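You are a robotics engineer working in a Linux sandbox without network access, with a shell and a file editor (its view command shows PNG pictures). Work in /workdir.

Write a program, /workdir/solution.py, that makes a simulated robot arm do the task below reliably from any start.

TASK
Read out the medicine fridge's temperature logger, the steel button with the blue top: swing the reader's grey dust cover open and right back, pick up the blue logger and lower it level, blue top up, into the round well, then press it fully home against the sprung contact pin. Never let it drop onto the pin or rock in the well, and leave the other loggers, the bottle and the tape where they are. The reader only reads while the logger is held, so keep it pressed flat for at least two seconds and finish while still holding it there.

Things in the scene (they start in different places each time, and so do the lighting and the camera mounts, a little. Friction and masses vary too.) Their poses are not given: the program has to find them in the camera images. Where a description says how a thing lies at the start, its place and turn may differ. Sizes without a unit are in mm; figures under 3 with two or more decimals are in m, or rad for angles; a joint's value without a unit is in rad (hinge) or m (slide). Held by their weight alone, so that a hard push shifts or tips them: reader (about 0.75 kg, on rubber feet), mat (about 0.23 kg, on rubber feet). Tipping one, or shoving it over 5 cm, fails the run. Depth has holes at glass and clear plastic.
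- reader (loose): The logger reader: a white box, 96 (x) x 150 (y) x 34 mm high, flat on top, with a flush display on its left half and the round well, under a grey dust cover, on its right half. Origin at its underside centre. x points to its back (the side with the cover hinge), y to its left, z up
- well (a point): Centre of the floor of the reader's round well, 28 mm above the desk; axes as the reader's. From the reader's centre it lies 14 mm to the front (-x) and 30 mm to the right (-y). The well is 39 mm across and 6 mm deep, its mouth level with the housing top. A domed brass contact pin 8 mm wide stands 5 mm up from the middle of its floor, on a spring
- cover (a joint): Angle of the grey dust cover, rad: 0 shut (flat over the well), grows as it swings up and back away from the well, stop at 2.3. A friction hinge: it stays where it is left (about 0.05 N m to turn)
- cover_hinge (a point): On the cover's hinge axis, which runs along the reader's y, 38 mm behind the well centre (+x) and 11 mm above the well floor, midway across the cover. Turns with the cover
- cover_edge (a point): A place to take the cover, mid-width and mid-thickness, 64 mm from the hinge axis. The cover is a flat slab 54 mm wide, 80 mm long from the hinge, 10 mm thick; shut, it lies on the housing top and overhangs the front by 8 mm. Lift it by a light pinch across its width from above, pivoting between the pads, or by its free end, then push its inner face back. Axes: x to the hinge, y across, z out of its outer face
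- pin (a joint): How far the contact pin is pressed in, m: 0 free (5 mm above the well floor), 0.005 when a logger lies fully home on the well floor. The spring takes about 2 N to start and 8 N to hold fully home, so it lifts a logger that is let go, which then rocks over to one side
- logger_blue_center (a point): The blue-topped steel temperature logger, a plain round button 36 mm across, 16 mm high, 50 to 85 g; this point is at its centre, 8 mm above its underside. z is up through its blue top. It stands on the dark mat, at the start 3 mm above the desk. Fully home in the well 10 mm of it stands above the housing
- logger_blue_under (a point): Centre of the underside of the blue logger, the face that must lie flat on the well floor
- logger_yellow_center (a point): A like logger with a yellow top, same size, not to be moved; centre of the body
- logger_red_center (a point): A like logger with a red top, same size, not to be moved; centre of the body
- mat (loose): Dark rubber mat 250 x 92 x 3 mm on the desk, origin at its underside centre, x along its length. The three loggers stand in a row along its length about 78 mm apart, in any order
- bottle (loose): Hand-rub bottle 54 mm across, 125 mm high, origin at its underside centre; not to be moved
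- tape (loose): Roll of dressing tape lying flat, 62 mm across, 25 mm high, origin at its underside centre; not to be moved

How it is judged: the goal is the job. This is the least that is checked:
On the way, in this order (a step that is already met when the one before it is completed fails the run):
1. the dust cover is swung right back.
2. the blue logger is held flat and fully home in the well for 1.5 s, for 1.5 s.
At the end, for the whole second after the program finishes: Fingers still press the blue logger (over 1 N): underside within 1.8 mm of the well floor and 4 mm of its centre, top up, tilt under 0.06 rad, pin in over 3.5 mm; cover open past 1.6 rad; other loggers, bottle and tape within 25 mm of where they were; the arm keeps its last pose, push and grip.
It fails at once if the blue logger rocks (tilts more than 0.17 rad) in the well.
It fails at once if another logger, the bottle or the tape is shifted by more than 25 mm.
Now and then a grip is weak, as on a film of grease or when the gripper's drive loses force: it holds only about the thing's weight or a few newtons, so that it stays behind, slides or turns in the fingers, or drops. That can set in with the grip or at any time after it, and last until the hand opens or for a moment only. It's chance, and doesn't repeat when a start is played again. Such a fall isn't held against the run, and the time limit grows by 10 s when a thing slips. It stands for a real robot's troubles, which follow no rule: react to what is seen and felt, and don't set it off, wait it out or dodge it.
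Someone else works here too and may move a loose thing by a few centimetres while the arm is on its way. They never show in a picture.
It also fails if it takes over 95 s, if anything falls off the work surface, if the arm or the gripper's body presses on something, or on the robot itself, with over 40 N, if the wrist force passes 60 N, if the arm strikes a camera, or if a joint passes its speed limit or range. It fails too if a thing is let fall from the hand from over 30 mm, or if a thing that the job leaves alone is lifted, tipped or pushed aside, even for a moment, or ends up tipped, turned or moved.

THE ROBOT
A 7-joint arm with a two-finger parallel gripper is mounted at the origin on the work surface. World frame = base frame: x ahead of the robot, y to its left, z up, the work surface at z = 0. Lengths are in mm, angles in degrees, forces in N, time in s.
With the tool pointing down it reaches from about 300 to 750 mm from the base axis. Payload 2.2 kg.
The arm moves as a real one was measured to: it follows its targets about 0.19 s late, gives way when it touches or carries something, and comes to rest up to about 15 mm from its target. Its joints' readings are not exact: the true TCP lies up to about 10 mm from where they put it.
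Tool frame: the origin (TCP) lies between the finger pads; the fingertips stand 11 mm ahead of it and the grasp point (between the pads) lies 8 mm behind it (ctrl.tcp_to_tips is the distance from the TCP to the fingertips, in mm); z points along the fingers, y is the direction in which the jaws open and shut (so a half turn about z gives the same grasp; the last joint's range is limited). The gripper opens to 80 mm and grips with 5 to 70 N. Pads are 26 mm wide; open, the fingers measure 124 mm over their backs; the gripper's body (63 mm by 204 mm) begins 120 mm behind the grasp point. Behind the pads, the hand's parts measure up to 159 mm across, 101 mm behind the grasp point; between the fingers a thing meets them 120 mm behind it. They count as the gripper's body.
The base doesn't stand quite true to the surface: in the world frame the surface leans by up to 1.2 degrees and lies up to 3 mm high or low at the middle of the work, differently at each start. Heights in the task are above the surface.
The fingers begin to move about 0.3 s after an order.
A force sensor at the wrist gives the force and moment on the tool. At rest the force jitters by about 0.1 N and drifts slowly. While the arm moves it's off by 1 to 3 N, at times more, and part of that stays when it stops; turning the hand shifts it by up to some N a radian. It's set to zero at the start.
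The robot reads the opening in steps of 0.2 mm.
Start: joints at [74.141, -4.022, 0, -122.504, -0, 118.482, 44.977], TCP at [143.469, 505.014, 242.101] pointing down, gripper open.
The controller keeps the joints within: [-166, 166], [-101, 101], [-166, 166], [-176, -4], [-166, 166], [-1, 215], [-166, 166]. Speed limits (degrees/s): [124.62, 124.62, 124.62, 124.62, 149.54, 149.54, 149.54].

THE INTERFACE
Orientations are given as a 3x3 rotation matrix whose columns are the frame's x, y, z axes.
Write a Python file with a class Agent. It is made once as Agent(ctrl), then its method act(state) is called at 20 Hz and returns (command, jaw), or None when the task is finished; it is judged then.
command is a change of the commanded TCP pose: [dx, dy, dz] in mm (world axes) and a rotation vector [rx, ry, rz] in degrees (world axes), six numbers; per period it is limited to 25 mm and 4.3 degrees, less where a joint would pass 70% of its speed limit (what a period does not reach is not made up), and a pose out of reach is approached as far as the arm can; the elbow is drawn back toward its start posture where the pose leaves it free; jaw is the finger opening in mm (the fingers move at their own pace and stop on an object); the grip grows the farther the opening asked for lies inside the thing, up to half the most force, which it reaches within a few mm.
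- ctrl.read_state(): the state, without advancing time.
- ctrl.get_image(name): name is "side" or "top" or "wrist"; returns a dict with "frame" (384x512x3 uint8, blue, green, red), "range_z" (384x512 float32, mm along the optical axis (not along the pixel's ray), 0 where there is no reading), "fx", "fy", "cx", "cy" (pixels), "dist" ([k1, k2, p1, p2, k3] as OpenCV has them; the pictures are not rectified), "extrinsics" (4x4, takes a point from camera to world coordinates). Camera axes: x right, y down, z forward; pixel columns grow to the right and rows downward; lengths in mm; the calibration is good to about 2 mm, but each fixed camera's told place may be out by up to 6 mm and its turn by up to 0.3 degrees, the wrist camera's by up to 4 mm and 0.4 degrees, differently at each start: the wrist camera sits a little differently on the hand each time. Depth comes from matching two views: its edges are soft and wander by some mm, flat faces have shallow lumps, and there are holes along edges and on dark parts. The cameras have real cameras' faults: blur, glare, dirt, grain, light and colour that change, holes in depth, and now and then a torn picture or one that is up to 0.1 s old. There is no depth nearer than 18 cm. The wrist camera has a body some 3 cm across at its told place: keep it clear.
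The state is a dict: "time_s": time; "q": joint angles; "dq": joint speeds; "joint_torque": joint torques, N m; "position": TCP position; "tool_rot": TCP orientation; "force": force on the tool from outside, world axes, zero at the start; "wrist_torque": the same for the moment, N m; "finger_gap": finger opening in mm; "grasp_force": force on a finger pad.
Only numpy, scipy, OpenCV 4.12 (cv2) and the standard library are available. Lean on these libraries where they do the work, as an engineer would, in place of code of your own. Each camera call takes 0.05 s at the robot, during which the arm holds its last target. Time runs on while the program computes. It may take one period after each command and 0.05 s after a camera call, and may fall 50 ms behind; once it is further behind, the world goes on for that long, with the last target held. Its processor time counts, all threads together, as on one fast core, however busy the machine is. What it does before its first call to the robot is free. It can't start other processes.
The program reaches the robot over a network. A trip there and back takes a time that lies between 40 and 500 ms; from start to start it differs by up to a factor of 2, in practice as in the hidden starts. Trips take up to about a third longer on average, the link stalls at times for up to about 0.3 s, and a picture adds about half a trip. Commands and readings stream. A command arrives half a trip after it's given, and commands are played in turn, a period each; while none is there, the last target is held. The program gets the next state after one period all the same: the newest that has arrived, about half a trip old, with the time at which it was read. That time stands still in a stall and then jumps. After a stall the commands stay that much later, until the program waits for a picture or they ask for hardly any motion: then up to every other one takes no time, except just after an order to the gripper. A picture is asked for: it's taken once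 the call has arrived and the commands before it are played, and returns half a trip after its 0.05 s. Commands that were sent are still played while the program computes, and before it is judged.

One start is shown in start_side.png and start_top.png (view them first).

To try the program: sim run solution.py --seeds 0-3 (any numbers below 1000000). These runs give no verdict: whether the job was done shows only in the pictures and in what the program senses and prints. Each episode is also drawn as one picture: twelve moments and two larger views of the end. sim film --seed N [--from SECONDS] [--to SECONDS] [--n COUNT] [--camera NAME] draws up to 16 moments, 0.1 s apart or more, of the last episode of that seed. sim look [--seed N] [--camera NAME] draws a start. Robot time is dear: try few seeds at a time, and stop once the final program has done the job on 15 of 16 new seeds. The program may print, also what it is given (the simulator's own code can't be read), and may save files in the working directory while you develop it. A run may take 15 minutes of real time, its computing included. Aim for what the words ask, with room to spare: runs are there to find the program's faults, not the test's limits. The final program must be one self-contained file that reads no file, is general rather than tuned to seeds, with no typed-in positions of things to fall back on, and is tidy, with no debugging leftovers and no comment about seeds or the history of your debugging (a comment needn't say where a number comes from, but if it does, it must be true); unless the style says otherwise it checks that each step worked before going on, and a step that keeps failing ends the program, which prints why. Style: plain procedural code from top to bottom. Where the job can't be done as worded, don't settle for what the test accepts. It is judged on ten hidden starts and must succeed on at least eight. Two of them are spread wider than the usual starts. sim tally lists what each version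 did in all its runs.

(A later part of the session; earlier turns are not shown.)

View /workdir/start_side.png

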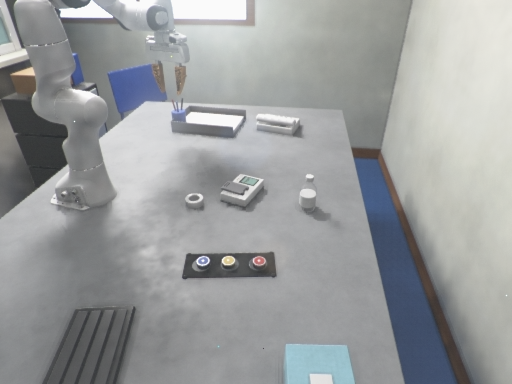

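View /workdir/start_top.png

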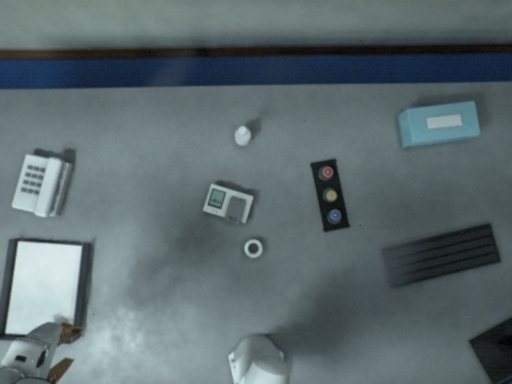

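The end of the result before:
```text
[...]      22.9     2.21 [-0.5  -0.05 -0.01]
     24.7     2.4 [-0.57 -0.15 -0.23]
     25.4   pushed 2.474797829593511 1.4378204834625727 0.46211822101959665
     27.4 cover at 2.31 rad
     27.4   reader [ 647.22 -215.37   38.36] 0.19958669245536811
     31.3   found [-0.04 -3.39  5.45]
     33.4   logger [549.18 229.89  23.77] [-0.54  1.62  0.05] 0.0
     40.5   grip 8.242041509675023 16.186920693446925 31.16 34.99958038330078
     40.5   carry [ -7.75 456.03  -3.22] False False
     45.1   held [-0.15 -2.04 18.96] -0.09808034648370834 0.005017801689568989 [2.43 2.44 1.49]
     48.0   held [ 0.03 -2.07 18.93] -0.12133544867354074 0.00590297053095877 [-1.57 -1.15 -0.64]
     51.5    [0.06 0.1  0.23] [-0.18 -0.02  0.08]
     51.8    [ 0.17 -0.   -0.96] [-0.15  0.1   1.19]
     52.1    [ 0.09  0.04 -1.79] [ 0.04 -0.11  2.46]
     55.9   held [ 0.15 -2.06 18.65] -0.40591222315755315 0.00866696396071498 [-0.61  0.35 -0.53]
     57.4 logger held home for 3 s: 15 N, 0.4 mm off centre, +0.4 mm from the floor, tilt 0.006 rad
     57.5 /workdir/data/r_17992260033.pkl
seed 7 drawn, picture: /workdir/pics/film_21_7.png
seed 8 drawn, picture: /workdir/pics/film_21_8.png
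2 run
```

```bash
cd /workdir; PYTHONPATH=dev python3 - <<'EOF'
from ed import *
rep("while angle < COVER_STOP + 0.25:","while angle < COVER_STOP + 0.35:")
rep("max(0.1, 2 * (COVER_STOP - angle))","max(0.1, 2 * (COVER_STOP + 0.05 - angle))")
save()
s=open('solution.py').read();t=open('dev/tail.py').read()
a=s.replace("for nudge in ((0, 0), (0, 0),","for nudge in ((3.5, 0), (0, 3), (0, 0),").replace("(np.hypot(*edge[:2]) - FARTHEST)","(np.hypot(*edge[:2]) - 660)").replace("_ % 6 == 0 and -2","_ % 4 == 0 and -3")
open('dev/fa.py','w').write(a+t)
b=s.replace("set_jaw(arm, GRIP_OPENING)","set_jaw(arm, OP.pop(0))").replace("FIRM_GRIP = 20.0","OP=[35.6,14,14,14]\nFIRM_GRIP = 0.0").replace("_ % 6 == 0 and -2","_ % 4 == 0 and -12")
open('dev/fb.py','w').write(b+t)
d=s.replace("        if (yield from lower_into_well","        if DROP.pop(0):\n            yield from set_jaw(arm, 42)\n            yield from set_jaw(arm, 14)\n        if (yield from lower_into_well").replace("TRIES = 4","TRIES = 4\nDROP=[1,0,0,0,0,0]")
open('dev/fd.py','w').write(d+t)
EOF
sim run dev/fa.py --seeds 8 > a.txt & sim run dev/fb.py --seeds 5 > b.txt & sim run dev/fd.py --seeds 13 > d.txt; wait; cat a.txt; tail -n +18 b.txt; tail -n +18 d.txt; head -2 b.txt d.txt
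```

```text
seed 8: ran (66.55 s, 0.45 s of it while the program computed)
  peaks (forces smoothed over 0.04 s; joint_speed as a share of its limit): {'wrist_N': 14.6, 'joint_speed': 0.3}; upsets: ['reader was moved 16 mm at 4.5 s']
  printed:
      5.8 cover at 0.15 rad
      5.8   reader [ 647.54 -214.8    38.7 ] 0.2080391820086747
      8.2   cover 0.15023972071406175 [0.24 0.63 0.32]
     12.6   pinch 1.5180823020637035 53.6
     15.3   lifted [-1.16  0.18 -0.34]
     18.0 cover at 1.23 rad
     18.0   reader [ 647.49 -215.26   38.72] 0.2040272574506285
     20.7     1.2 [ 0.24 -0.18 -0.12]
     21.1     1.4 [-0.24 -0.22 -0.35]
     21.5     1.6 [-0.71 -0.28 -0.89]
     21.9     1.8 [-1.02 -0.31 -0.61]
     22.3     2.0 [-1.01 -0.56 -0.32]
     22.7     2.2 [-0.67 -0.68 -0.33]
     24.3     2.4 [-0.4  -0.06 -0.4 ]
     24.8   pushed 2.4538446404681586 1.0098950779626337 0.04204242768096865
     26.8 cover at 2.31 rad
     26.8   reader [ 647.27 -215.41   38.52] 0.1963929072644422
     30.8   found [0.4  0.25 4.83]
     33.1   logger [549.19 230.04  23.87] [-0.44  1.71  0.31] 0.0
     40.1   grip 8.433126801340503 16.310301627617058 31.16 34.99970242381096
     40.1   carry [ -9.21 456.19  -3.39] False False
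     44.8   held [-0.34 -2.08 19.09] -0.030287047632527653 0.008502608323150323 [2.46 2.53 1.31]
     47.5   held [-0.11 -2.11 19.03] -0.08784157975690565 0.006291750257023142 [-1.56 -1.15 -0.62]
     51.2    [0.02 0.13 0.27] [-0.1   0.02  0.73]
     51.5    [0.08 0.08 0.25] [-0.18  0.11  1.28]
     51.6    [ 0.18  0.12 -0.06] [0.01 0.26 2.46]
     51.8    [ 0.26  0.15 -0.32] [0.02 0.34 3.94]
     52.0 the logger met the rim of the well; lining up again
     55.5   held [-0.13 -2.1  19.08] -0.04023245683505383 0.0030498446368889633 [ 0.06 -0.07 -0.07]
     58.9    [-0.13 -0.14  0.33] [ 0.17 -0.24  0.34]
     59.1    [ 0.02 -0.2   0.29] [0.2  0.14 0.54]
     59.3    [ 0.08 -0.21 -0.  ] [ 0.26 -0.03  1.64]
     59.5    [ 0.18 -0.47 -1.57] [ 0.08 -0.4   1.52]
     59.7    [ 0.16 -0.45 -2.44] [-0.05 -0.41  3.52]
     63.5   held [-0.19 -2.11 18.89] -0.23232892362833457 0.0061713792443755374 [-0.62  0.45 -0.46]
     65.0 logger held home for 3 s: 15 N, 2.3 mm off centre, +0.3 mm from the floor, tilt 0.007 rad
     65.1 /workdir/data/r_17992260603.pkl
seed 8 drawn, picture: /workdir/pics/film_23_8.png
1 run
     22.2   pushed 2.3806014414104935 1.3990523032400268 0.47486762612732264
     24.1 cover at 2.31 rad
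     24.1   reader [444.65 207.31  38.46] -0.1487900379365668
     27.3   found [ 8.39 -6.64  1.85]
     29.8   logger [587.26 -82.7   19.81] [-0.06  0.72  0.  ] 0.0
     36.8   grip 8.587602744455328 13.796537411226415 35.568000000000005 0.06079792510718107
     36.8   carry [ 183.88 -265.91  -10.21] False False
     40.8 taking the logger afresh: its top is not seen between the fingers
     51.3   found [ 150.29 -321.09  -31.85]
     56.1   logger [587.22 -82.89  19.98] [ 2.7  -9.41 -0.85] 0.0
     58.4   logger [586.94 -83.22  19.85] [-0.28 -0.34 -0.13] 0.0
     64.9   grip 9.158011161777932 13.920793169927245 30.856 35.000026524066925
     64.9   carry [ 183.64 -266.48  -10.28] False False
     68.9   held [-1.03 -0.02 22.16] -0.0745271992823584 0.013390087113518271 [-1.28  0.51 -0.64]
     72.0   held [-1.07 -0.47 22.21] -0.0268306487204919 0.015706419551991688 [ 1.54 -0.06  0.7 ]
     75.4    [ 0.33 -0.05  0.37] [-0.25  0.39 -0.22]
     75.6    [ 0.23 -0.11 -0.74] [-0.21  0.47 -0.19]
     75.8    [ 0.25 -0.11 -1.16] [-0.27  0.36  1.55]
     76.0    [ 0.13 -0.16 -1.87] [0.1  0.15 2.3 ]
     76.2    [ 0.08 -0.17 -2.88] [ 0.27 -0.14  3.36]
     76.4    [ 0.02 -0.19 -3.91] [0.38 0.2  4.52]
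     76.6    [-0.04 -0.2  -4.87] [0.51 0.15 5.66]
     76.8    [-0.1  -0.22 -5.82] [0.8  0.49 6.56]
     77.0    [-0.13 -0.24 -6.09] [0.33 0.28 8.51]
     77.2    [-0.14 -0.25 -6.12] [0.27 0.2  9.18]
     77.4    [-0.17 -0.27 -6.17] [ 0.25  0.13 10.27]
     77.6    [-0.2  -0.29 -6.22] [ 0.07  0.12 11.39]
     77.8    [-0.23 -0.31 -6.27] [ 0.06  0.21 12.52]
     79.4   held [-1.01 -0.19 21.94] -0.2968677891416336 0.017369873387024694 [-1.14  0.43 -0.31]
     81.0 logger held home for 3 s: 16 N, 1.3 mm off centre, +0.2 mm from the floor, tilt 0.012 rad
     81.0 /workdir/data/r_17992260678.pkl
seed 5 drawn, picture: /workdir/pics/film_24_5.png
1 run
     23.6     2.4 [-0.45  0.16  0.79]
     24.3   pushed 2.468681617220611 1.6918452578012233 0.7261253312924232
     26.3 cover at 2.31 rad
     26.3   reader [420.09 190.5   42.88] -0.15653940037726813
     29.5   found [ -1.83 -11.26   3.18]
     31.7   logger [486.54 -84.38  25.89] [-0.31  1.25 -0.48] 0.0
     38.4   grip 8.244170863412782 17.93876350326767 31.16 34.99998763203621
     38.4   carry [ 108.48 -261.15  -15.66] False False
     39.0 taking the logger afresh: it is no longer between the fingers
     42.4   found [ 0.29 -3.93 -9.36]
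     45.1   logger [485.42 -86.52  25.92] [-0.16  1.53 -0.43] 0.0
     51.9   grip 8.21019971046207 18.14090739414177 27.664 34.99935641884804
     51.9   carry [ 107.7  -263.43  -15.83] False False
     55.4   held [ 0.17  1.65 17.17] 0.1002332484682511 0.02311605176542116 [-2.24  1.14 -1.21]
     58.3   held [-0.34  2.07 19.44] 2.3687875976616275 0.03150258577038266 [ 1.57 -0.32  0.78]
     58.3   held [ 0.01  1.49 19.35] 2.284223753371131 0.04341009644609074 [ 1.61 -0.33  0.82]
     58.3   held [-0.02  1.49 19.43] 2.3568814670724776 0.01770503057163935 [ 1.45 -0.26  0.77]
     58.3 taking the logger afresh: it has slid 2.4 mm and turned 0.02 rad in the fingers
     67.0   found [ 1.34 -2.87 -2.98]
     69.5   logger [411.9  228.58  59.43] [-0.71  0.76 -0.24] 0.0
     76.2   grip 8.831440330670548 18.245682295966574 27.360000000000003 34.9993497133255
     76.2   carry [-11.34  35.52  19.11] False True
     78.8   held [ 0.06  1.7  17.53] -0.05396256060220472 0.003047988320888479 [1.06 0.17 0.8 ]
     80.6 taking the logger afresh: it is no longer between the fingers
     84.0   found [  7.89  -0.26 -16.28]
     86.5   logger [406.23 165.14  57.02] [-1.06  0.78 -0.23] 0.0
     94.0   grip 9.002268294420777 16.451315760552756 24.776000000000003 35.01255378127098
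     94.0   carry [ -7.34 -28.05  18.41] False True
     94.4 /workdir/data/r_17992260795.pkl
     96.2   held [-1.11  0.45 20.2 ] 0.6445818514177319 0.2548835765820078 [1.12 0.01 0.78]
     96.2   held [-1.28  0.45 20.39] 0.8391465563403231 0.2678932423973839 [1.04 0.01 0.8 ]
     96.2   held [-1.31  0.44 20.48] 0.9256666506887172 0.25385096652565026 [ 1.15 -0.03  0.8 ]
     96.2 taking the logger afresh: it has slid 0.9 mm and turned 0.25 rad in the fingers
     97.3 /workdir/data/r_17992260818.pkl
     99.6 /workdir/data/r_17992260835.pkl
    101.6 /workdir/data/r_17992260848.pkl
    102.0 stopped: the logger keeps slipping or cannot be gripped
    102.1 /workdir/data/r_17992260852.pkl
seed 13 drawn, picture: /workdir/pics/film_22_13.png
1 run
==> b.txt <==
seed 5: ran (82.51 s, 0.39 s of it while the program computed)
  peaks (forces smoothed over 0.04 s; joint_speed as a share of its limit): {'wrist_N': 15.33, 'joint_speed': 0.27}

==> d.txt <==
seed 13: ran (103.54 s, 0.63 s of it while the program computed)
  peaks (forces smoothed over 0.04 s; joint_speed as a share of its limit): {'wrist_N': 4.07, 'joint_speed': 0.25}; upsets: ['reader was moved 32 mm at 2.2 s']
```

```bash
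cd /workdir; sed -i 's/OP=\[35.6/OP=[35.2/' dev/fb.py; sim run dev/fb.py --seeds 5 > b.txt; head -2 b.txt; tail -n +21 b.txt | cut -c1-130
```

```text
seed 5: ran (82.43 s, 0.28 s of it while the program computed)
  peaks (forces smoothed over 0.04 s; joint_speed as a share of its limit): {'wrist_N': 15.58, 'joint_speed': 0.27}
     26.7   found [ 8.5  -6.93  1.71]
     29.1   logger [587.16 -82.86  19.89] [0.03 0.44 0.25] 0.0
     36.4   grip 8.586117691841931 13.870296993272325 35.264 0.06321104709059
     36.4   carry [ 183.63 -266.11  -10.2 ] False False
     40.5 taking the logger afresh: its top is not seen between the fingers
     50.7   found [ 150.5  -321.56  -31.78]
     55.7   logger [587.22 -83.12  19.93] [ 2.6  -9.07 -0.95] 0.0
     58.0   logger [586.95 -83.51  19.85] [-0.27 -0.39 -0.09] 0.0
     64.8   grip 9.342444332620904 13.954786872535252 30.856 34.99998673796654
     64.8   carry [ 183.51 -266.79  -10.32] False False
     68.8   held [-1.18  0.2  22.33] -0.06049016512869443 0.008724805088926008 [-1.36  0.48 -0.67]
     71.8   held [-1.32 -0.37 22.33] -0.059079310206140434 0.011885887738259484 [1.54 0.08 0.7 ]
     75.3    [ 0.37 -0.02  0.41] [-0.16  0.43 -0.06]
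     75.5    [ 0.27 -0.09 -0.51] [-0.29  0.58 -0.08]
     75.7    [ 0.26 -0.12 -1.12] [-0.37  0.43  1.8 ]
     75.9    [ 0.13 -0.15 -1.78] [0.06 0.35 2.39]
     76.1    [ 0.08 -0.17 -2.85] [0.07 0.14 3.32]
     76.3    [ 0.01 -0.19 -3.8 ] [0.42 0.06 4.49]
     76.5    [-0.04 -0.21 -4.72] [0.3  0.44 5.49]
     76.7    [-0.1  -0.23 -5.71] [0.56 0.28 6.53]
     76.9    [-0.14 -0.24 -6.06] [0.32 0.32 8.66]
     77.1    [-0.15 -0.25 -6.08] [0.2  0.16 9.09]
     77.3    [-0.18 -0.28 -6.14] [ 0.1   0.24 10.26]
     77.5    [-0.21 -0.29 -6.19] [ 0.1   0.26 11.46]
     77.7    [-0.23 -0.31 -6.23] [ 0.04  0.16 12.57]
     79.4   held [-1.19 -0.17 22.03] -0.35924954032599743 0.015689765459540345 [-1.    0.35 -0.3 ]
     80.9 logger held home for 3 s: 16 N, 1.1 mm off centre, +0.2 mm from the floor, tilt 0.011 rad
     81.0 /workdir/data/r_17992261456.pkl
seed 5 drawn, picture: /workdir/pics/film_25_5.png
1 run
```

```bash
cd /workdir; python3 - <<'EOF'
s=open('solution.py').read();t=open('dev/tail.py').read()
b=s.replace("FIRM_GRIP = 20.0","WEAK=[1,0,0,0,0,0]\nFIRM_GRIP = 0.0").replace("_ % 6 == 0 and -2","_ % 4 == 0 and -12")
b=b.replace("        if (yield from lower_into_well","""        if WEAK.pop(0):
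            yield from set_jaw(arm, 33.5)
            for _ in range(3):
                print('weak', arm.jaw, arm.state['grasp_force'])
                yield from set_jaw(arm, arm.jaw + (arm.state['grasp_force'] - 2.0) / 11)
            print('weak', arm.jaw, arm.state['grasp_force'])
        if (yield from lower_into_well""").replace("    reader = look(arm, \"wrist\", lambda v: find_reader(v, reader), \"the reader\")[1]\n    if not holding","    v, reader = look(arm, \"wrist\", lambda v: find_reader(v, reader), \"the reader\")\n    print('after backoff', find_logger(v, 200))\n    if not holding")
open('dev/fb.py','w').write(b+t)
EOF
sim run dev/fb.py --seeds 5 > b.txt; head -2 b.txt; tail -n +21 b.txt | cut -c1-130
```

```text
seed 5: ran (82.46 s, 0.28 s of it while the program computed)
  peaks (forces smoothed over 0.04 s; joint_speed as a share of its limit): {'wrist_N': 14.62, 'joint_speed': 0.27}
     27.0   found [ 6.95 -7.42  1.3 ]
     29.1   logger [587.22 -82.83  19.89] [-0.16  0.66  0.1 ] 0.0
     36.2   grip 9.194735319030427 13.924973609289784 30.856 35.000026524066925
     36.2   carry [ 183.75 -266.12  -10.28] False False
     40.3   held [-1.06  0.2  22.24] -0.031059344320873983 0.017781680362755802 [-1.44  0.6  -0.69]
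     43.5   held [-0.97 -0.21 22.17] -0.10207295325831556 0.005535301713991383 [ 1.5  -0.09  0.7 ]
     44.6 weak 33.5 1.8694464303553104
     45.4 weak 33.48813149366867 1.887049488723278
     46.2 weak 33.477863265370786 1.9038598984479904
     47.0 weak 33.469123256138786 1.9182735309004784
     50.1    [ 0.02  0.09 -0.21] [-0.02  0.08  0.3 ]
     50.2    [ 0.11  0.11 -1.01] [-0.17 -0.03  1.18]
     50.5    [ 0.07  0.04 -1.43] [-0.05  0.08  2.13]
     50.7    [-0.14  0.   -2.51] [0.03 0.47 2.85]
     50.8    [-0.27 -0.04 -3.64] [0.48 0.28 3.84]
     51.1    [-0.42 -0.08 -4.65] [0.32 0.29 4.68]
     51.3    [-0.97 -0.58 -6.2 ] [0.04 0.32 5.03]
     51.4 taking the logger afresh: the pin pushes it up through the fingers
     53.1 after backoff namespace(top=array([426.7 , 178.72,  66.97]), normal=array([-0.06, -0.03,  1.  ]))
     60.6   found [ 0.37 -1.58 -3.3 ]
     62.9   logger [436.31 246.71  55.73] [-0.55  0.57  0.09] 0.0
     69.5   grip 8.284138017174241 13.998274588238978 31.008 34.99987632036209
     69.5   carry [-11.68  37.59  22.99] False True
     72.1   held [-0.79 -0.38 21.34] 0.05619935340087334 0.004829418770633082 [1.19 0.32 0.74]
     75.5    [ 0.22  0.18 -0.02] [-0.19  0.42 -0.13]
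     75.7    [ 0.19  0.16 -1.14] [-0.14  0.31  0.71]
     75.9    [ 0.13  0.13 -1.37] [-0.01  0.34  1.72]
     76.0    [ 0.06  0.1  -2.42] [0.2  0.06 2.79]
     76.2    [ 0.01  0.08 -3.37] [ 0.41 -0.06  3.76]
     76.5    [-0.05  0.06 -4.28] [0.48 0.38 4.87]
     76.7    [-0.11  0.04 -5.28] [0.63 0.16 5.94]
     76.9    [-0.14  0.   -6.13] [0.44 0.48 7.92]
     77.1    [-0.15 -0.   -6.14] [0.37 0.27 8.56]
     77.3    [-0.17 -0.02 -6.18] [0.22 0.21 9.64]
     77.5    [-0.19 -0.03 -6.22] [ 0.25  0.14 10.85]
     77.7    [-0.22 -0.05 -6.27] [-0.01  0.17 12.08]
     77.8    [-0.24 -0.06 -6.3 ] [-0.11  0.18 13.13]
     79.4   held [-0.76 -0.32 21.07] -0.2205559892805704 0.015505559209875801 [-0.45 -0.   -0.34]
     80.9 logger held home for 3 s: 15 N, 0.3 mm off centre, +0.2 mm from the floor, tilt 0.012 rad
     81.0 /workdir/data/r_17992262124.pkl
seed 5 drawn, picture: /workdir/pics/film_26_5.png
1 run
```

```bash
cd /workdir; cp solution.py dev/v_dev.py; sed -i '/# DEV$/d' solution.py; PYTHONPATH=dev python3 - <<'EOF'
from ed import *
rep("abs(slid) < 1.6 and tilt < 0.06","abs(slid) < 1.6 and tilt < 0.04")
rep("WELL + [-25, 0, TRAVEL","WELL + [-40, 0, TRAVEL")
rep("def lower_into_well(arm, reader, under):","def lower_into_well(arm, reader, under, unloaded):")
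rep("    normal, unloaded = reader[:3, 2], force(arm, 8)\n","    normal = reader[:3, 2]\n")
rep("            arm.unloaded = unloaded\n","")
rep("def keep_pressing(arm, normal, seconds):","def keep_pressing(arm, normal, unloaded, seconds):")
rep("def hold_home(arm, reader, grip_depth):","def hold_home(arm, reader, grip_depth, unloaded):")
import ed
ed.s=ed.s.replace("keep_pressing(arm, normal, HOLD","keep_pressing(arm, normal, unloaded, HOLD").replace("arm.unloaded","unloaded")
rep('''        if (yield from lower_into_well(arm, reader, under + [*nudge, 0])):
            yield from hold_home(arm, reader, grip_depth)''','''        unloaded = force(arm, 8)
        if (yield from lower_into_well(arm, reader, under + [*nudge, 0], unloaded)):
            yield from hold_home(arm, reader, grip_depth, unloaded)''')
rep('''    near = look(arm, "top", lambda v: find_logger(v, highest=30), "the blue logger")[1].top
''','''    seen = try_look(arm, "top", lambda v: find_logger(v, highest=30))
    near = reader[:3, 3] if seen is None else seen[1].top
''')
rep('''    for _ in range(TRIES):
        view, logger = yield from search''','''    for _ in range(TRIES + 2):
        view, logger = yield from search''')
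save()
EOF
cat solution.py; awk 'length>120{print FILENAME": "FNR": "length}' solution.py
```

```text
"""Read out the blue temperature logger: open the reader's cover, seat the logger, hold it home.

Lengths are in mm, angles in rad, forces in N. Steps that move the arm are generators:
each yield hands one command to the robot and receives the next state.
"""
from collections import deque
from types import SimpleNamespace

import cv2
import numpy as np
from scipy.ndimage import gaussian_filter1d
from scipy.optimize import least_squares
from scipy.spatial.distance import cdist
from scipy.spatial.transform import Rotation

# The reader, in a frame at the centre of its top face (x to the back, y to the left).
HOUSING_HEIGHT = 34.0
HOUSING = (-48.0, 48.0, -75.0, 75.0)
DISPLAY = (-25.5, 34.5, 17.9, 66.5)
WELL = np.array([-14.0, -30.0, 0.0])
WELL_DEPTH = 6.0
HINGE = np.array([24.0, -30.0, 5.0])
REST_PLACE = np.array([-14.0, 38.0, 0.0])
COVER_WIDTH, COVER_LENGTH, COVER_THICKNESS = 54.0, 80.0, 10.0
COVER_PINCH_RADIUS = 70.0
COVER_PINCH_FORCE = 2.2  # more makes the pads drag so hard that the reader can slide
COVER_PUSH_RADIUS = 68.0
COVER_PUSHABLE, COVER_LIFTED, COVER_OPEN, COVER_STOP = 0.9, 1.33, 2.22, 2.3

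LOGGER_WIDTH, LOGGER_HEIGHT = 36.0, 16.0
GRIP_HEIGHT = 8.5       # fingertips above the logger's underside
GRIP_OPENING = 14.0     # far inside the logger, since the fingers flex
FIRM_GRIP = 20.0        # least pad force of a sound grip
PIN_PRELOAD, PIN_RATE, PIN_TOP = 2.0, 1.2, -1.0
PRESS_FORCE = 15.0
HOLD_TIME = 3.0
TRAVEL_HEIGHT = 115.0   # fingertips above the housing; clears the cover and the bottle
CARRY_HEIGHT = 14.0     # logger's underside above the housing
TRIES = 4

# The arm: link table (a, d, alpha), and stiffness and friction of joints 2, 4 and 6 in SI units.
PERIOD = 0.05
LINKS = [(0, 333, 0), (0, 0, -90), (0, 316, 90), (82.5, 0, 90), (-82.5, 384, -90), (0, 0, 90)]
FLANGE_TO_TCP = 194.3
FLANGE_STIFFNESS = np.diag([390.0, 390.0, -10.0])
JOINT_STIFFNESS = np.diag([30.0, 25.0, 25.0])
JOINT_FRICTION = 0.85 * np.array([1.0, 0.8, 0.43])
PAD_WIDTH = 26.0
NEAREST, FARTHEST = 310.0, 735.0
FINGER_STIFFNESS = 5.5  # pad force per mm that the opening asked for lies inside the thing
UP = np.array([0.0, 0.0, 1.0])


class StepFailed(Exception):
    """A step could not be done; the text says why."""


class GripFault(Exception):
    """The logger is not, or no longer, soundly in the fingers and has to be taken afresh."""


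# ---------------------------------------------------------------- geometry

def to_world(frame, points):
    return np.asarray(points) @ frame[:3, :3].T + frame[:3, 3]


def to_local(frame, points):
    return (np.asarray(points) - frame[:3, 3]) @ frame[:3, :3]


def make_frame(origin, normal, yaw):
    y_axis = np.cross(normal, [np.cos(yaw), np.sin(yaw), 0.0])
    y_axis /= np.linalg.norm(y_axis)
    frame = np.eye(4)
    frame[:3] = np.column_stack([np.cross(y_axis, normal), y_axis, normal, origin])
    return frame


def yaw_of(frame):
    return np.arctan2(frame[1, 0], frame[0, 0])


def tool_down(frame):
    """Tool orientation that points into the frame's xy plane, with the jaws along its y."""
    return frame[:3, :3] @ np.diag([1.0, -1.0, -1.0])


def cover_direction(angle):
    return np.array([-np.cos(angle), 0.0, np.sin(angle)])


def within_reach(point):
    radius = np.hypot(*point[:2])
    return np.append(point[:2] * np.clip(radius, NEAREST, FARTHEST) / radius, point[2])


# ---------------------------------------------------------------- seeing

def make_view(shot):
    """A picture with its pixel rays, world points, the desk plane and heights above the desk."""
    camera = np.asarray(shot["extrinsics"], float)
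    matrix = np.array([[shot["fx"], 0, shot["cx"]], [0, shot["fy"], shot["cy"]], [0, 0, 1]])
    dist = np.asarray(shot["dist"], float)
    depth = shot["range_z"]
    pixels = np.indices(depth.shape, np.float32)[::-1].reshape(2, -1).T
    flat = cv2.undistortPoints(np.ascontiguousarray(pixels)[:, None], matrix, dist)[:, 0]
    rays = (flat @ camera[:3, :2].T + camera[:3, 2]).reshape(*depth.shape, 3)
    points = camera[:3, 3] + rays * np.where(depth > 0, depth, np.nan)[..., None]

    sample = points[::4, ::4].reshape(-1, 3)
    sample = sample[(np.abs(sample[:, 2]) < 25) & (np.hypot(sample[:, 0], sample[:, 1]) < 800)]
    if len(sample) < 300:
        return None
    design = np.column_stack([sample[:, :2], np.ones(len(sample))])
    keep = np.ones(len(sample), bool)
    for _ in range(6):
        plane = np.linalg.lstsq(design[keep], sample[keep, 2], rcond=None)[0]
        misfit = np.abs(design @ plane - sample[:, 2])
        keep = misfit < 3 * np.median(misfit[keep])
    normal = np.array([-plane[0], -plane[1], 1.0])
    normal /= np.linalg.norm(normal)
    return SimpleNamespace(image=shot["frame"], camera=camera, matrix=matrix, dist=dist, rays=rays,
                           points=points, normal=normal, desk=plane[2] * normal[2],
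                           height=points @ normal - plane[2] * normal[2])


def point_at_height(view, xy, height):
    z = (view.desk + height - view.normal[:2] @ xy) / view.normal[2]
    return np.array([xy[0], xy[1], z])


def find_reader_roughly(view, centre, span):
    """Match the housing's outline to a plan of the heights; None if nothing fits."""
    cell = 4.0
    size = int(2 * span / cell)
    known = np.isfinite(view.height)
    height, xy = view.height[known], view.points[known][:, :2]
    votes = 1.0 * (np.abs(height - HOUSING_HEIGHT) < 6) - (height < 26)
    limits = [(c - span, c + span) for c in centre[:2]]
    plan = np.float32(np.sign(np.histogram2d(*xy.T, size, limits, weights=votes)[0]))
    x, y = cell * (np.indices((57, 57)) - 28)
    best = (0.0, None, None)
    for yaw in np.radians(np.arange(-84, 85, 4)):
        outside = np.maximum(np.abs(x * np.cos(yaw) + y * np.sin(yaw)) - HOUSING[1],
                             np.abs(y * np.cos(yaw) - x * np.sin(yaw)) - HOUSING[3])
        outline = np.float32(np.where(outside < 0, 1, -1) * (outside < 20))
        score = cv2.filter2D(plan, -1, outline / np.abs(outline).sum(), borderType=cv2.BORDER_CONSTANT)
        best = max(best, (score.max(), np.unravel_index(score.argmax(), score.shape), yaw), key=lambda b: b[0])
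    score, index, yaw = best
    if score < 0.2:
        return None
    xy = centre[:2] - span + cell * (np.array(index) + 0.5)
    return make_frame(point_at_height(view, xy, HOUSING_HEIGHT), view.normal, yaw)


def outline_points(rectangle, sign):
    """Points along a rectangle's sides, each with the direction in which the picture gets darker."""
    x0, x1, y0, y1 = rectangle
    rows = [(x, y, 0, sign * s, 0, 0) for x, s in ((x0, -1), (x1, 1)) for y in np.arange(y0 + 6, y1 - 5, 3)]
    rows += [(x, y, 0, 0, sign * s, 0) for y, s in ((y0, -1), (y1, 1)) for x in np.arange(x0 + 6, x1 - 5, 3)]
    return np.array(rows)


def fit_reader(view, guess):
    """Frame of the reader's top face, fitted to the edges of the housing and the display; None if they are not there."""
    reader = make_frame(point_at_height(view, guess[:2, 3], HOUSING_HEIGHT), view.normal, yaw_of(guess))
    local = to_local(reader, view.points[np.abs(view.height - HOUSING_HEIGHT) < 4])
    top = local[(np.abs(local[:, 0]) < HOUSING[1] - 8) & (np.abs(local[:, 1]) < HOUSING[3] - 8)]
    if len(top) < 200:
        return None
    reader[:3, 3] += view.normal * np.median(top[:, 2])

    display = outline_points(DISPLAY, -1)
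    spots, darker = np.hsplit(np.vstack([display, outline_points(HOUSING, 1)]), 2)
    lever = np.column_stack([darker[:, :2], np.cross(spots, darker)[:, 2]])
    grey = cv2.GaussianBlur(np.float32(view.image).mean(axis=2), (0, 0), 0.7)
    for reach in (8.0, 4.0, 3.0):
        steps = np.arange(-reach, reach + 0.01, 0.125)
        probes = to_local(view.camera, to_world(reader, spots[:, None] + steps[:, None] * darker[:, None]))
        pixels = probes @ view.matrix.T
        pixels = np.float32(pixels[..., :2] / pixels[..., 2:])
        profiles = cv2.remap(grey, pixels, None, cv2.INTER_CUBIC, borderMode=cv2.BORDER_REPLICATE)
        slope = -gaussian_filter1d(profiles, 4, axis=1, order=1, mode="nearest")
        offset, strength = steps[slope.argmax(axis=1)], slope.max(axis=1)
        clear = (strength > 0.35 * np.percentile(strength, 80)) & (np.abs(offset) < 0.8 * reach)
        if clear.sum() < 40:
            return None
        shift = least_squares(lambda s: lever[clear] @ s - offset[clear], np.zeros(3),
                              loss="cauchy", f_scale=reach / 6, x_scale=[1, 1, 0.02]).x
        reader = make_frame(to_world(reader, [shift[0], shift[1], 0]), view.normal, yaw_of(reader) + shift[2])
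    agree = (clear & (np.abs(lever @ shift - offset) < 1.4))[:len(display)]
    sides = [agree[display[:, axis] == sign].mean() for axis in (3, 4) for sign in (-1, 1)]
    return reader if sorted(sides)[1] > 0.5 else None


def find_reader(view, near):
    """Fit the reader where it was; if it has been moved, search round about first."""
    reader = fit_reader(view, near)
    if reader is None:
        guess = find_reader_roughly(view, near[:3, 3], 180)
        reader = None if guess is None else fit_reader(view, guess)
    return reader


def find_cover_angle(view, reader):
    local = to_local(reader, view.points[view.height > HOUSING_HEIGHT + 4]) - HINGE
    radius = np.hypot(local[:, 0], local[:, 2])
    on_cover = (np.abs(local[:, 1]) < 18) & (radius > 35) & (radius < COVER_LENGTH + 3)
    if on_cover.sum() < 60:
        return None
    angles = np.arctan2(local[on_cover, 2], -local[on_cover, 0])
    eye = to_local(reader, view.camera[:3, 3]) - HINGE
    seen_from = np.arctan2(eye[2], -eye[0]) - np.median(angles)
    face = np.clip(seen_from / 0.25, -1, 1) * np.arcsin(COVER_THICKNESS / 2 / radius[on_cover])
    return float(np.median(angles - face))


def find_logger(view, highest=HOUSING_HEIGHT + LOGGER_HEIGHT + 10):
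    """Centre and normal of the blue logger's top: the bluest disc of the right size and height."""
    colour = cv2.GaussianBlur(np.float32(view.image), (0, 0), 0.8)
    colour /= np.median(colour[::4, ::4][np.abs(view.height[::4, ::4]) < 4], axis=0) + 1
    blueness = (colour[..., 0] - colour[..., 1:].max(axis=2)) / (colour[..., 0] + 0.15)
    blueness[view.height < 9] = 0
    reach = np.hypot(view.points[..., 0], view.points[..., 1])
    peaks = cv2.blur(blueness, (3, 3)) * ((250 < reach) & (reach < 800) & (view.height < highest))
    for _ in range(8):
        peak = np.unravel_index(peaks.argmax(), peaks.shape)
        if peaks[peak] < 0.1:
            return None
        labels = cv2.connectedComponents(np.uint8(blueness > 0.45 * peaks[peak]))[1]
        peaks[peak] = 0
        if labels[peak] == 0:
            continue
        hull = cv2.convexHull(cv2.findNonZero(np.uint8(labels == labels[peak])))
        disc = cv2.fillConvexPoly(np.zeros(labels.shape, np.uint8), hull, 1) > 0
        peaks[disc] = 0
        measured = disc & np.isfinite(view.height)
        if measured.sum() < max(12, 0.2 * disc.sum()):
            continue
        level = np.median(view.height[measured])
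        eye, rays = view.camera[:3, 3], view.rays[disc]
        spots = eye + rays * ((view.desk + level - eye @ view.normal) / (rays @ view.normal))[:, None]
        top = spots.mean(axis=0)
        across = 4 * np.sqrt(np.abs(np.linalg.eigvalsh(np.cov(spots[:, :2].T))))
        pixel = np.linalg.norm(top - eye) / view.matrix[0, 0]
        if 18 < across[0] and across[1] < LOGGER_WIDTH + 7 * pixel:
            face = view.points[measured & (np.abs(view.height - level) < 6)] - top
            slope = np.linalg.lstsq(np.column_stack([face[:, :2], np.ones(len(face))]), face[:, 2], rcond=None)[0]
            normal = np.array([-slope[0], -slope[1], 1.0])
            if np.hypot(*slope[:2]) < 0.5:
                return SimpleNamespace(top=top, normal=normal / np.linalg.norm(normal))
    return None


def tall_things(view):
    """Points on whatever stands too tall to carry the logger over, without stray depth pixels."""
    tall = (view.height > HOUSING_HEIGHT + 20) & (view.height < HOUSING_HEIGHT + TRAVEL_HEIGHT - 10)
    return view.points[tall & (cv2.medianBlur(np.uint8(tall), 5) > 0)]


def free_yaw(view, top, preferred):
    """The jaw direction nearest the preferred one that leaves room for both fingers."""
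    ceiling = min(top[2] + 75, view.camera[2, 3] - 194)    # keeps the fingertips themselves out
    nearby = view.points[view.height > top @ view.normal - view.desk - LOGGER_HEIGHT / 2]
    nearby = nearby[(np.linalg.norm(nearby[:, :2] - top[:2], axis=1) < 55) & (nearby[:, 2] < ceiling)]
    turns = np.radians(np.arange(-90, 91, 15))
    turns = turns[preferred + turns - np.arctan2(top[1], top[0]) > -1.9]    # range of the last joint
    crowding = []
    for turn in turns:
        local = np.abs(to_local(make_frame(top, view.normal, preferred + turn), nearby))
        crowding.append(np.sum((local[:, 0] < 19) & (local[:, 1] > 25) & (local[:, 1] < 45)))
    return preferred + turns[np.argmin(np.maximum(crowding, 12) + np.abs(turns))]


def try_look(arm, camera, find):
    """Take pictures until `find` makes something of one; returns the view and the finding, or None."""
    for _ in range(TRIES):
        view = make_view(arm.ctrl.get_image(camera))
        found = None if view is None else find(view)
        if found is not None:
            return view, found
    return None


def look(arm, camera, find, what):
    seen = try_look(arm, camera, find)
    if seen is None:
        raise StepFailed(f"the {camera} camera does not find {what}")
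    return seen


def look_at_cover(arm, near):
    """The reader's frame and the cover's angle."""
    def find(view):
        reader = find_reader(view, near)
        angle = None if reader is None else find_cover_angle(view, reader)
        return None if angle is None else (reader, angle)
    return look(arm, "wrist", find, "the reader and its cover")[1]


def look_at_held_logger(arm, near, grip_depth):
    """The reader's frame, the logger in the world, and its underside in the tool frame."""
    for _ in range(3):
        view, reader = look(arm, "wrist", lambda v: find_reader(v, near), "the reader")
        logger = find_logger(view, highest=200)
        if logger is None:
            fault = "its top is not seen between the fingers"
            continue
        tool = view.camera @ arm.tool_in_camera
        under = to_local(tool, logger.top) + [0, 0, LOGGER_HEIGHT]
        slid = under[2] - LOGGER_HEIGHT - grip_depth
        tilt = np.linalg.norm(np.cross(logger.normal, tool[:3, 2]))
        if abs(slid) < 1.6 and tilt < 0.04:
            return reader, logger, under
        fault = f"it has slid {slid:.1f} mm and turned {tilt:.2f} rad in the fingers"
    raise GripFault(fault)


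# ---------------------------------------------------------------- moving

def make_arm(ctrl, state):
    position, rotation = np.array(state["position"], float), np.array(state["tool_rot"], float)
    tool = np.eye(4)
    tool[:3] = np.column_stack([rotation, position])
< truncated lines 326-470 >
...ce"] - COVER_PINCH_FORCE
        if abs(excess) < 0.8:
            return
        yield from set_jaw(arm, arm.jaw + excess / FINGER_STIFFNESS)


def lift_cover(arm, reader, angle):
    """Pinch the cover near its free end and raise it far enough to be pushed."""
    arm.jaw = COVER_WIDTH + 22
    pinch = HINGE + COVER_PINCH_RADIUS * cover_direction(angle)
    for _ in range(TRIES):
        before = to_world(reader, pinch)
        yield from move(arm, before + reader[:3, 2] * (28 + arm.tips), tool_down(reader))
        yield from settle(arm, 3, 1.2)
        reader, angle = look_at_cover(arm, reader)
        pinch = HINGE + COVER_PINCH_RADIUS * cover_direction(angle)
        if np.linalg.norm(to_world(reader, pinch) - before) < 5:
            break

    axes, start = reader[:3, :3], max(pinch[2], 11)
    yield from move(arm, to_world(reader, [*pinch[:2], start + arm.tips]), tool_down(reader))
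    yield from settle(arm, 2.5, 1.2)
    unloaded = force(arm, 5)
    touch = yield from descend(arm, axes[:, 2], start - (pinch[2] - 11))
    if touch is not None:
        yield from move(arm, arm.goal + 2 * axes[:, 2])
        if to_local(reader, touch)[2] - arm.tips > 7:
            print("the fingers met something beside the cover")
            return
    yield from pinch_cover(arm)

    # Follow the arc, giving way to forces across it.
    centre, rate = arm.goal - axes @ (COVER_PINCH_RADIUS * cover_direction(angle)), 0.0
    arm.trimming[:3] = 0
    while angle < COVER_LIFTED:
        rate = min(rate + PERIOD, 0.55, 0.15 + 3 * (COVER_LIFTED - angle))
        angle += rate * PERIOD
        arm.goal = centre + axes @ (COVER_PINCH_RADIUS * cover_direction(angle))
        yield from feel(arm)
        spoke = (arm.state["position"] - centre) @ axes
        along = axes @ cover_direction(np.arctan2(spoke[2], -spoke[0]) + np.pi / 2)
        load = force(arm, 3) - unloaded
        centre += 2.5 * PERIOD * (load - along * (load @ along))
        if -load @ along > 4.0:
            print("the cover resists; letting go")
            break
    yield from set_jaw(arm, COVER_WIDTH + 22)
    arm.trimming[:3] = 1


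def pushing_pose(arm, reader, angle):
    """TCP position and orientation at which the fingers' far side bears on the cover at this angle."""
    inner_face = HINGE - COVER_THICKNESS / 2 * cover_direction(angle + np.pi / 2)
    if angle < np.pi / 2:   # the free end overhangs and rides on the fingers, above their tips
        below = COVER_LENGTH - COVER_PUSH_RADIUS + 8 * np.cos(angle)
        edge = to_world(reader, inner_face + COVER_LENGTH * cover_direction(angle) - UP * below)
    else:
        edge = to_world(reader, inner_face + COVER_PUSH_RADIUS * cover_direction(angle))
    lean = np.clip((np.hypot(*edge[:2]) - FARTHEST) / 300, 0, 0.3)     # far out, leaning adds reach
    rotation = Rotation.from_rotvec(-lean * reader[:3, 1]).as_matrix() @ tool_down(reader)
    return edge - rotation @ [PAD_WIDTH / 2, 0, arm.tips], rotation


def push_cover(arm, reader, angle):
    """Push the raised cover's inner face back until its stop is felt."""
    arm.jaw = COVER_WIDTH / 2
    angle -= 0.22
    start, rotation = pushing_pose(arm, reader, angle)
    yield from move(arm, np.append(start[:2], arm.goal[2]), rotation)
    yield from move(arm, start)
    yield from settle(arm, 3, 0.9)
    unloaded, rate, drags = force(arm, 5), 0.0, deque(maxlen=20)
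    arm.trimming[:3] = 0
    while angle < COVER_STOP + 0.35:
        rate = min(rate + PERIOD, 0.5, max(0.1, 2 * (COVER_STOP + 0.05 - angle)))
        angle += rate * PERIOD
        arm.goal, arm.rotation = pushing_pose(arm, reader, angle)
        yield from feel(arm)
        load = (force(arm, 3) - unloaded) @ reader[:3, :3]
        drags.append(-load @ cover_direction(angle + np.pi / 2))
        if drags[-1] > 3.5 or angle > COVER_STOP - 0.1 and drags[-1] > np.median(drags) + 0.9:
            break
    arm.goal = pushing_pose(arm, reader, angle - 0.15)[0]
    arm.trimming[:3] = 1


def open_cover(arm, reader):
    """Swing the cover right back; returns the reader's frame as last seen."""
    for _ in range(2 * TRIES):
        vantage = to_world(reader, WELL + [-40, 0, TRAVEL_HEIGHT + arm.tips])
        yield from move(arm, within_reach(vantage), tool_down(reader), 220)
        arm.jaw = COVER_WIDTH + 22
        yield from settle(arm, 8, 1.0)
        reader, angle = look_at_cover(arm, reader)
        print(f"cover at {angle:.2f} rad")
        if angle > COVER_OPEN:
            return reader
        if angle < COVER_PUSHABLE:
            yield from lift_cover(arm, reader, angle)
        else:
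            yield from push_cover(arm, reader, angle)
    raise StepFailed("the cover does not go right back")


# ---------------------------------------------------------------- the logger

def search_logger(arm, near, reader):
    """Find the logger from above, backing off for a wider view if need be."""
    arm.jaw = LOGGER_WIDTH + 22
    z = reader[2, 3] + TRAVEL_HEIGHT + arm.tips
    yield from rise_to(arm, z)
    for back, up in ((15, 0), (110, 110)):
        yield from move(arm, within_reach(np.append(near[:2] - back * reader[:2, 0], z + up)), tool_down(reader))
        yield from settle(arm, 10, 1.0)
        seen = try_look(arm, "wrist", find_logger)
        if seen is not None:
            return seen
    return look(arm, "top", find_logger, "the logger with its blue top up")


def pick_logger(arm, view, logger, reader):
    """Grip the logger by its upper half; returns how far its top lies ahead of the TCP."""
    yaw = free_yaw(view, logger.top, yaw_of(reader))
    if np.linalg.norm(logger.top[:2] - arm.goal[:2]) > 30:
        yield from move(arm, np.append(logger.top[:2], arm.goal[2]))
    for _ in range(TRIES):
        before, normal = logger.top, view.normal
        clear = max(before[2] + 22, reader[2, 3] + 10) - before[2]
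        yield from move(arm, before + normal * (clear + arm.tips), tool_down(make_frame(before, normal, yaw)))
        yield from settle(arm, 3, 1.5)
        seen = try_look(arm, "wrist", find_logger)
        if seen is None:
            raise GripFault("it is not where it was seen")
        view, logger = seen
        if np.linalg.norm(logger.top - before) < 5:
            break
        yaw = free_yaw(view, logger.top, yaw_of(reader))

    # The fingertips feel for the surface beside the logger, then rise to the gripping height.
    top, normal = logger.top, view.normal
    yield from move(arm, top + normal * (4 + arm.tips))
    yield from settle(arm, 2, 1.5)
    touch = yield from descend(arm, normal, 4 + LOGGER_HEIGHT + 8, 12)
    if touch is None or (top - touch) @ normal + arm.tips < LOGGER_HEIGHT - 7:
        raise GripFault("the fingertips did not reach the surface beside it")
    yield from move(arm, arm.goal + normal * GRIP_HEIGHT)
    yield from settle(arm, 0.7)
    yield from set_jaw(arm, GRIP_OPENING)
    if not holding(arm):
        raise GripFault("the fingers closed without it")
    check_grip(arm)
    arm.carrying = True
    return (arm.state["position"] - top) @ normal


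def carry_to_reader(arm, reader, grip_depth, obstacles):
    """Bring the logger to the side of the well, low unless something tall stands by the way."""
    start = to_local(reader, arm.goal)
    near_well = np.linalg.norm(start[:2] - WELL[:2]) < 100 and start[0] < 0
    beside = WELL + [-45, np.copysign(115, start[1] - WELL[1]), 0]
    beside = start if near_well else to_local(reader, within_reach(to_world(reader, beside)))
    way = np.linspace(start[:2], beside[:2], 30)
    cover = HINGE[:2] + np.mgrid[0:61:10, -27:28:9].reshape(2, -1).T
    blocked = np.sum(cdist(to_local(reader, obstacles)[:, :2], way).min(axis=1) < 70) > 4
    high = not near_well and (blocked or cdist(cover, way).min() < 60)
    height = (TRAVEL_HEIGHT if high else CARRY_HEIGHT) + GRIP_HEIGHT + arm.tips

    yield from move(arm, to_world(reader, [*start[:2], height]), speed=80)
    if near_well:
        return reader
    yield from settle(arm, 5, 0.5)
    yield from move(arm, to_world(reader, [*beside[:2], height]), tool_down(reader), 140)
    yield from settle(arm, 6, 0.9)
    reader = look_at_held_logger(arm, reader, grip_depth)[0]
    check_grip(arm)
    if high:
        yield from move(arm, to_world(reader, WELL + [-10, 0, height]), tool_down(reader))
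    return reader


def lower_into_well(arm, reader, under, unloaded):
    """Lower the logger and press it onto the well floor; False if it stands on the rim instead."""
    normal = reader[:3, 2]
    height, patience = to_local(reader, arm.goal + arm.rotation @ under)[2], 40
    for _ in range(300):
        check_grip(arm)
        actual = to_local(reader, arm.state["position"] + arm.state["tool_rot"] @ under) - WELL
        load = (force(arm) - unloaded) @ normal
        if load > PRESS_FORCE - 2:
            return actual[2] < -WELL_DEPTH + 1.5
        if load > PIN_PRELOAD + 2.5 and actual[2] > PIN_TOP - 1:
            return False
        if actual[2] < -WELL_DEPTH - 1.8 or load < PIN_PRELOAD + PIN_RATE * (PIN_TOP - actual[2]) - 4:
            raise GripFault("the pin pushes it up through the fingers")
        off_centre = 0 < height < 4 and np.linalg.norm(actual[:2]) > 0.8 and patience > 0
        patience -= off_centre
        height = max(height - PERIOD * (1.0 if off_centre else 5.0), -WELL_DEPTH - 1)
        if height < PIN_TOP:
            arm.trimming[2:] = 0
            arm.push = min(arm.push + 4.5 * PERIOD, PRESS_FORCE + 6)
        arm.goal = to_world(reader, WELL + UP * height) - arm.rotation @ under
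        yield from feel(arm)
    raise GripFault("the pin is not felt")


def keep_pressing(arm, normal, unloaded, seconds):
    """Regulate the pressing force and ease off sideways loads, watching that nothing gives way."""
    start = arm.state
    while arm.state["time_s"] < start["time_s"] + seconds:
        yield from feel(arm)
        check_grip(arm)
        load = force(arm, 3) - unloaded
        arm.push += 0.8 * PERIOD * (PRESS_FORCE - load @ normal)
        arm.trim[:2] += 1.0 * PERIOD * load[:2]
        if load @ normal < PRESS_FORCE - 5 or abs((arm.state["position"] - start["position"]) @ normal) > 1.2:
            raise GripFault("it gives way while pressed")


def hold_home(arm, reader, grip_depth, unloaded):
    """Keep the logger pressed home; halfway through, check that it lies flat on the well floor."""
    normal = reader[:3, 2]
    arm.trimming[:] = 0
    yield from keep_pressing(arm, normal, unloaded, HOLD_TIME / 2)
    reader, logger, _ = look_at_held_logger(arm, reader, grip_depth)
    place = to_local(reader, logger.top) - WELL - UP * (LOGGER_HEIGHT - WELL_DEPTH)
    if place[2] > 1.2:
        raise GripFault(f"it stands {place[2]:.1f} mm short of the well floor")
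    yield from keep_pressing(arm, normal, unloaded, HOLD_TIME / 2)
    print(f"logger held home for {HOLD_TIME:.0f} s: {(force(arm) - unloaded) @ normal:.0f} N, "
          f"{np.linalg.norm(place[:2]):.1f} mm off centre, {place[2]:+.1f} mm from the floor, "
          f"tilt {np.linalg.norm(np.cross(logger.normal, normal)):.3f} rad")


def back_off(arm, reader):
    """Stop pressing and lift straight up to the carrying height."""
    arm.push = 0.0
    arm.trimming[:] = 1
    here = to_local(reader, arm.goal)
    yield from move(arm, to_world(reader, [*here[:2], max(here[2], CARRY_HEIGHT + GRIP_HEIGHT + arm.tips)]), speed=25)
    yield from settle(arm, 3, 1.0)


def seat_logger(arm, reader, grip_depth):
    """Line the logger up over the well, press it home and hold it there."""
    under = np.array([0, 0, grip_depth + LOGGER_HEIGHT])
    for nudge in ((0, 0), (0, 0), (1.5, 0), (-1.5, 0), (0, 1.5), (0, -1.5)):
        for _ in range(TRIES):
            before = to_world(reader, WELL + UP * CARRY_HEIGHT)
            yield from move(arm, before - tool_down(reader) @ under, tool_down(reader), 100)
            yield from settle(arm, 2, 1.5)
            reader, _, under = look_at_held_logger(arm, reader, grip_depth)
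            if np.linalg.norm(to_world(reader, WELL + UP * CARRY_HEIGHT) - before) < 4:
                break
        unloaded = force(arm, 8)
        if (yield from lower_into_well(arm, reader, under + [*nudge, 0], unloaded)):
            yield from hold_home(arm, reader, grip_depth, unloaded)
            return
        print("the logger met the rim of the well; lining up again")
        yield from back_off(arm, reader)
    raise StepFailed("the logger does not go into the well")


def put_down(arm, reader):
    """Stand a badly held logger on the reader's flat top, so that it can be gripped afresh."""
    yield from back_off(arm, reader)
    reader = look(arm, "wrist", lambda v: find_reader(v, reader), "the reader")[1]
    if not holding(arm):
        return
    above = to_world(reader, REST_PLACE + UP * (CARRY_HEIGHT + GRIP_HEIGHT + arm.tips))
    if arm.goal[2] > above[2] + 20:
        yield from move(arm, np.append(above[:2], arm.goal[2]), speed=120)
    yield from move(arm, above, tool_down(reader), 120)
    yield from settle(arm, 3, 1.0)
    yield from descend(arm, reader[:3, 2], CARRY_HEIGHT + GRIP_HEIGHT + 6, 12)


# ---------------------------------------------------------------- the job

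def read_out_logger(ctrl, state):
    arm = make_arm(ctrl, state)
    workspace = np.array([450.0, 0.0])
    overview, reader = look(arm, "top", lambda v: find_reader_roughly(v, workspace, 450), "the reader")
    seen = try_look(arm, "top", lambda v: find_logger(v, highest=30))
    near = reader[:3, 3] if seen is None else seen[1].top

    reader = yield from open_cover(arm, reader)

    for _ in range(TRIES + 2):
        view, logger = yield from search_logger(arm, near, reader)
        obstacles = np.vstack([tall_things(overview), tall_things(view)])
        try:
            grip_depth = yield from pick_logger(arm, view, logger, reader)
            reader = yield from carry_to_reader(arm, reader, grip_depth, obstacles)
            yield from seat_logger(arm, reader, grip_depth)
            return
        except GripFault as fault:
            print(f"taking the logger afresh: {fault}")
        still_held, arm.carrying = arm.carrying and holding(arm), False
        if still_held:
            yield from put_down(arm, reader)
        arm.push = 0.0
        arm.trimming[:] = 1
        near = np.asarray(arm.state["position"])
        yield from set_jaw(arm, LOGGER_WIDTH + 22)
    raise StepFailed("the logger keeps slipping or cannot be gripped")


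class Agent:
    def __init__(self, ctrl):
        self.ctrl = ctrl
        self.script = None

    def act(self, state):
        try:
            if self.script is None:
                self.script = read_out_logger(self.ctrl, state)
                return next(self.script)
            return self.script.send(state)
        except StopIteration:
            return None
        except StepFailed as reason:
            print(f"stopped: {reason}")
            return None
solution.py: 166: 121
```

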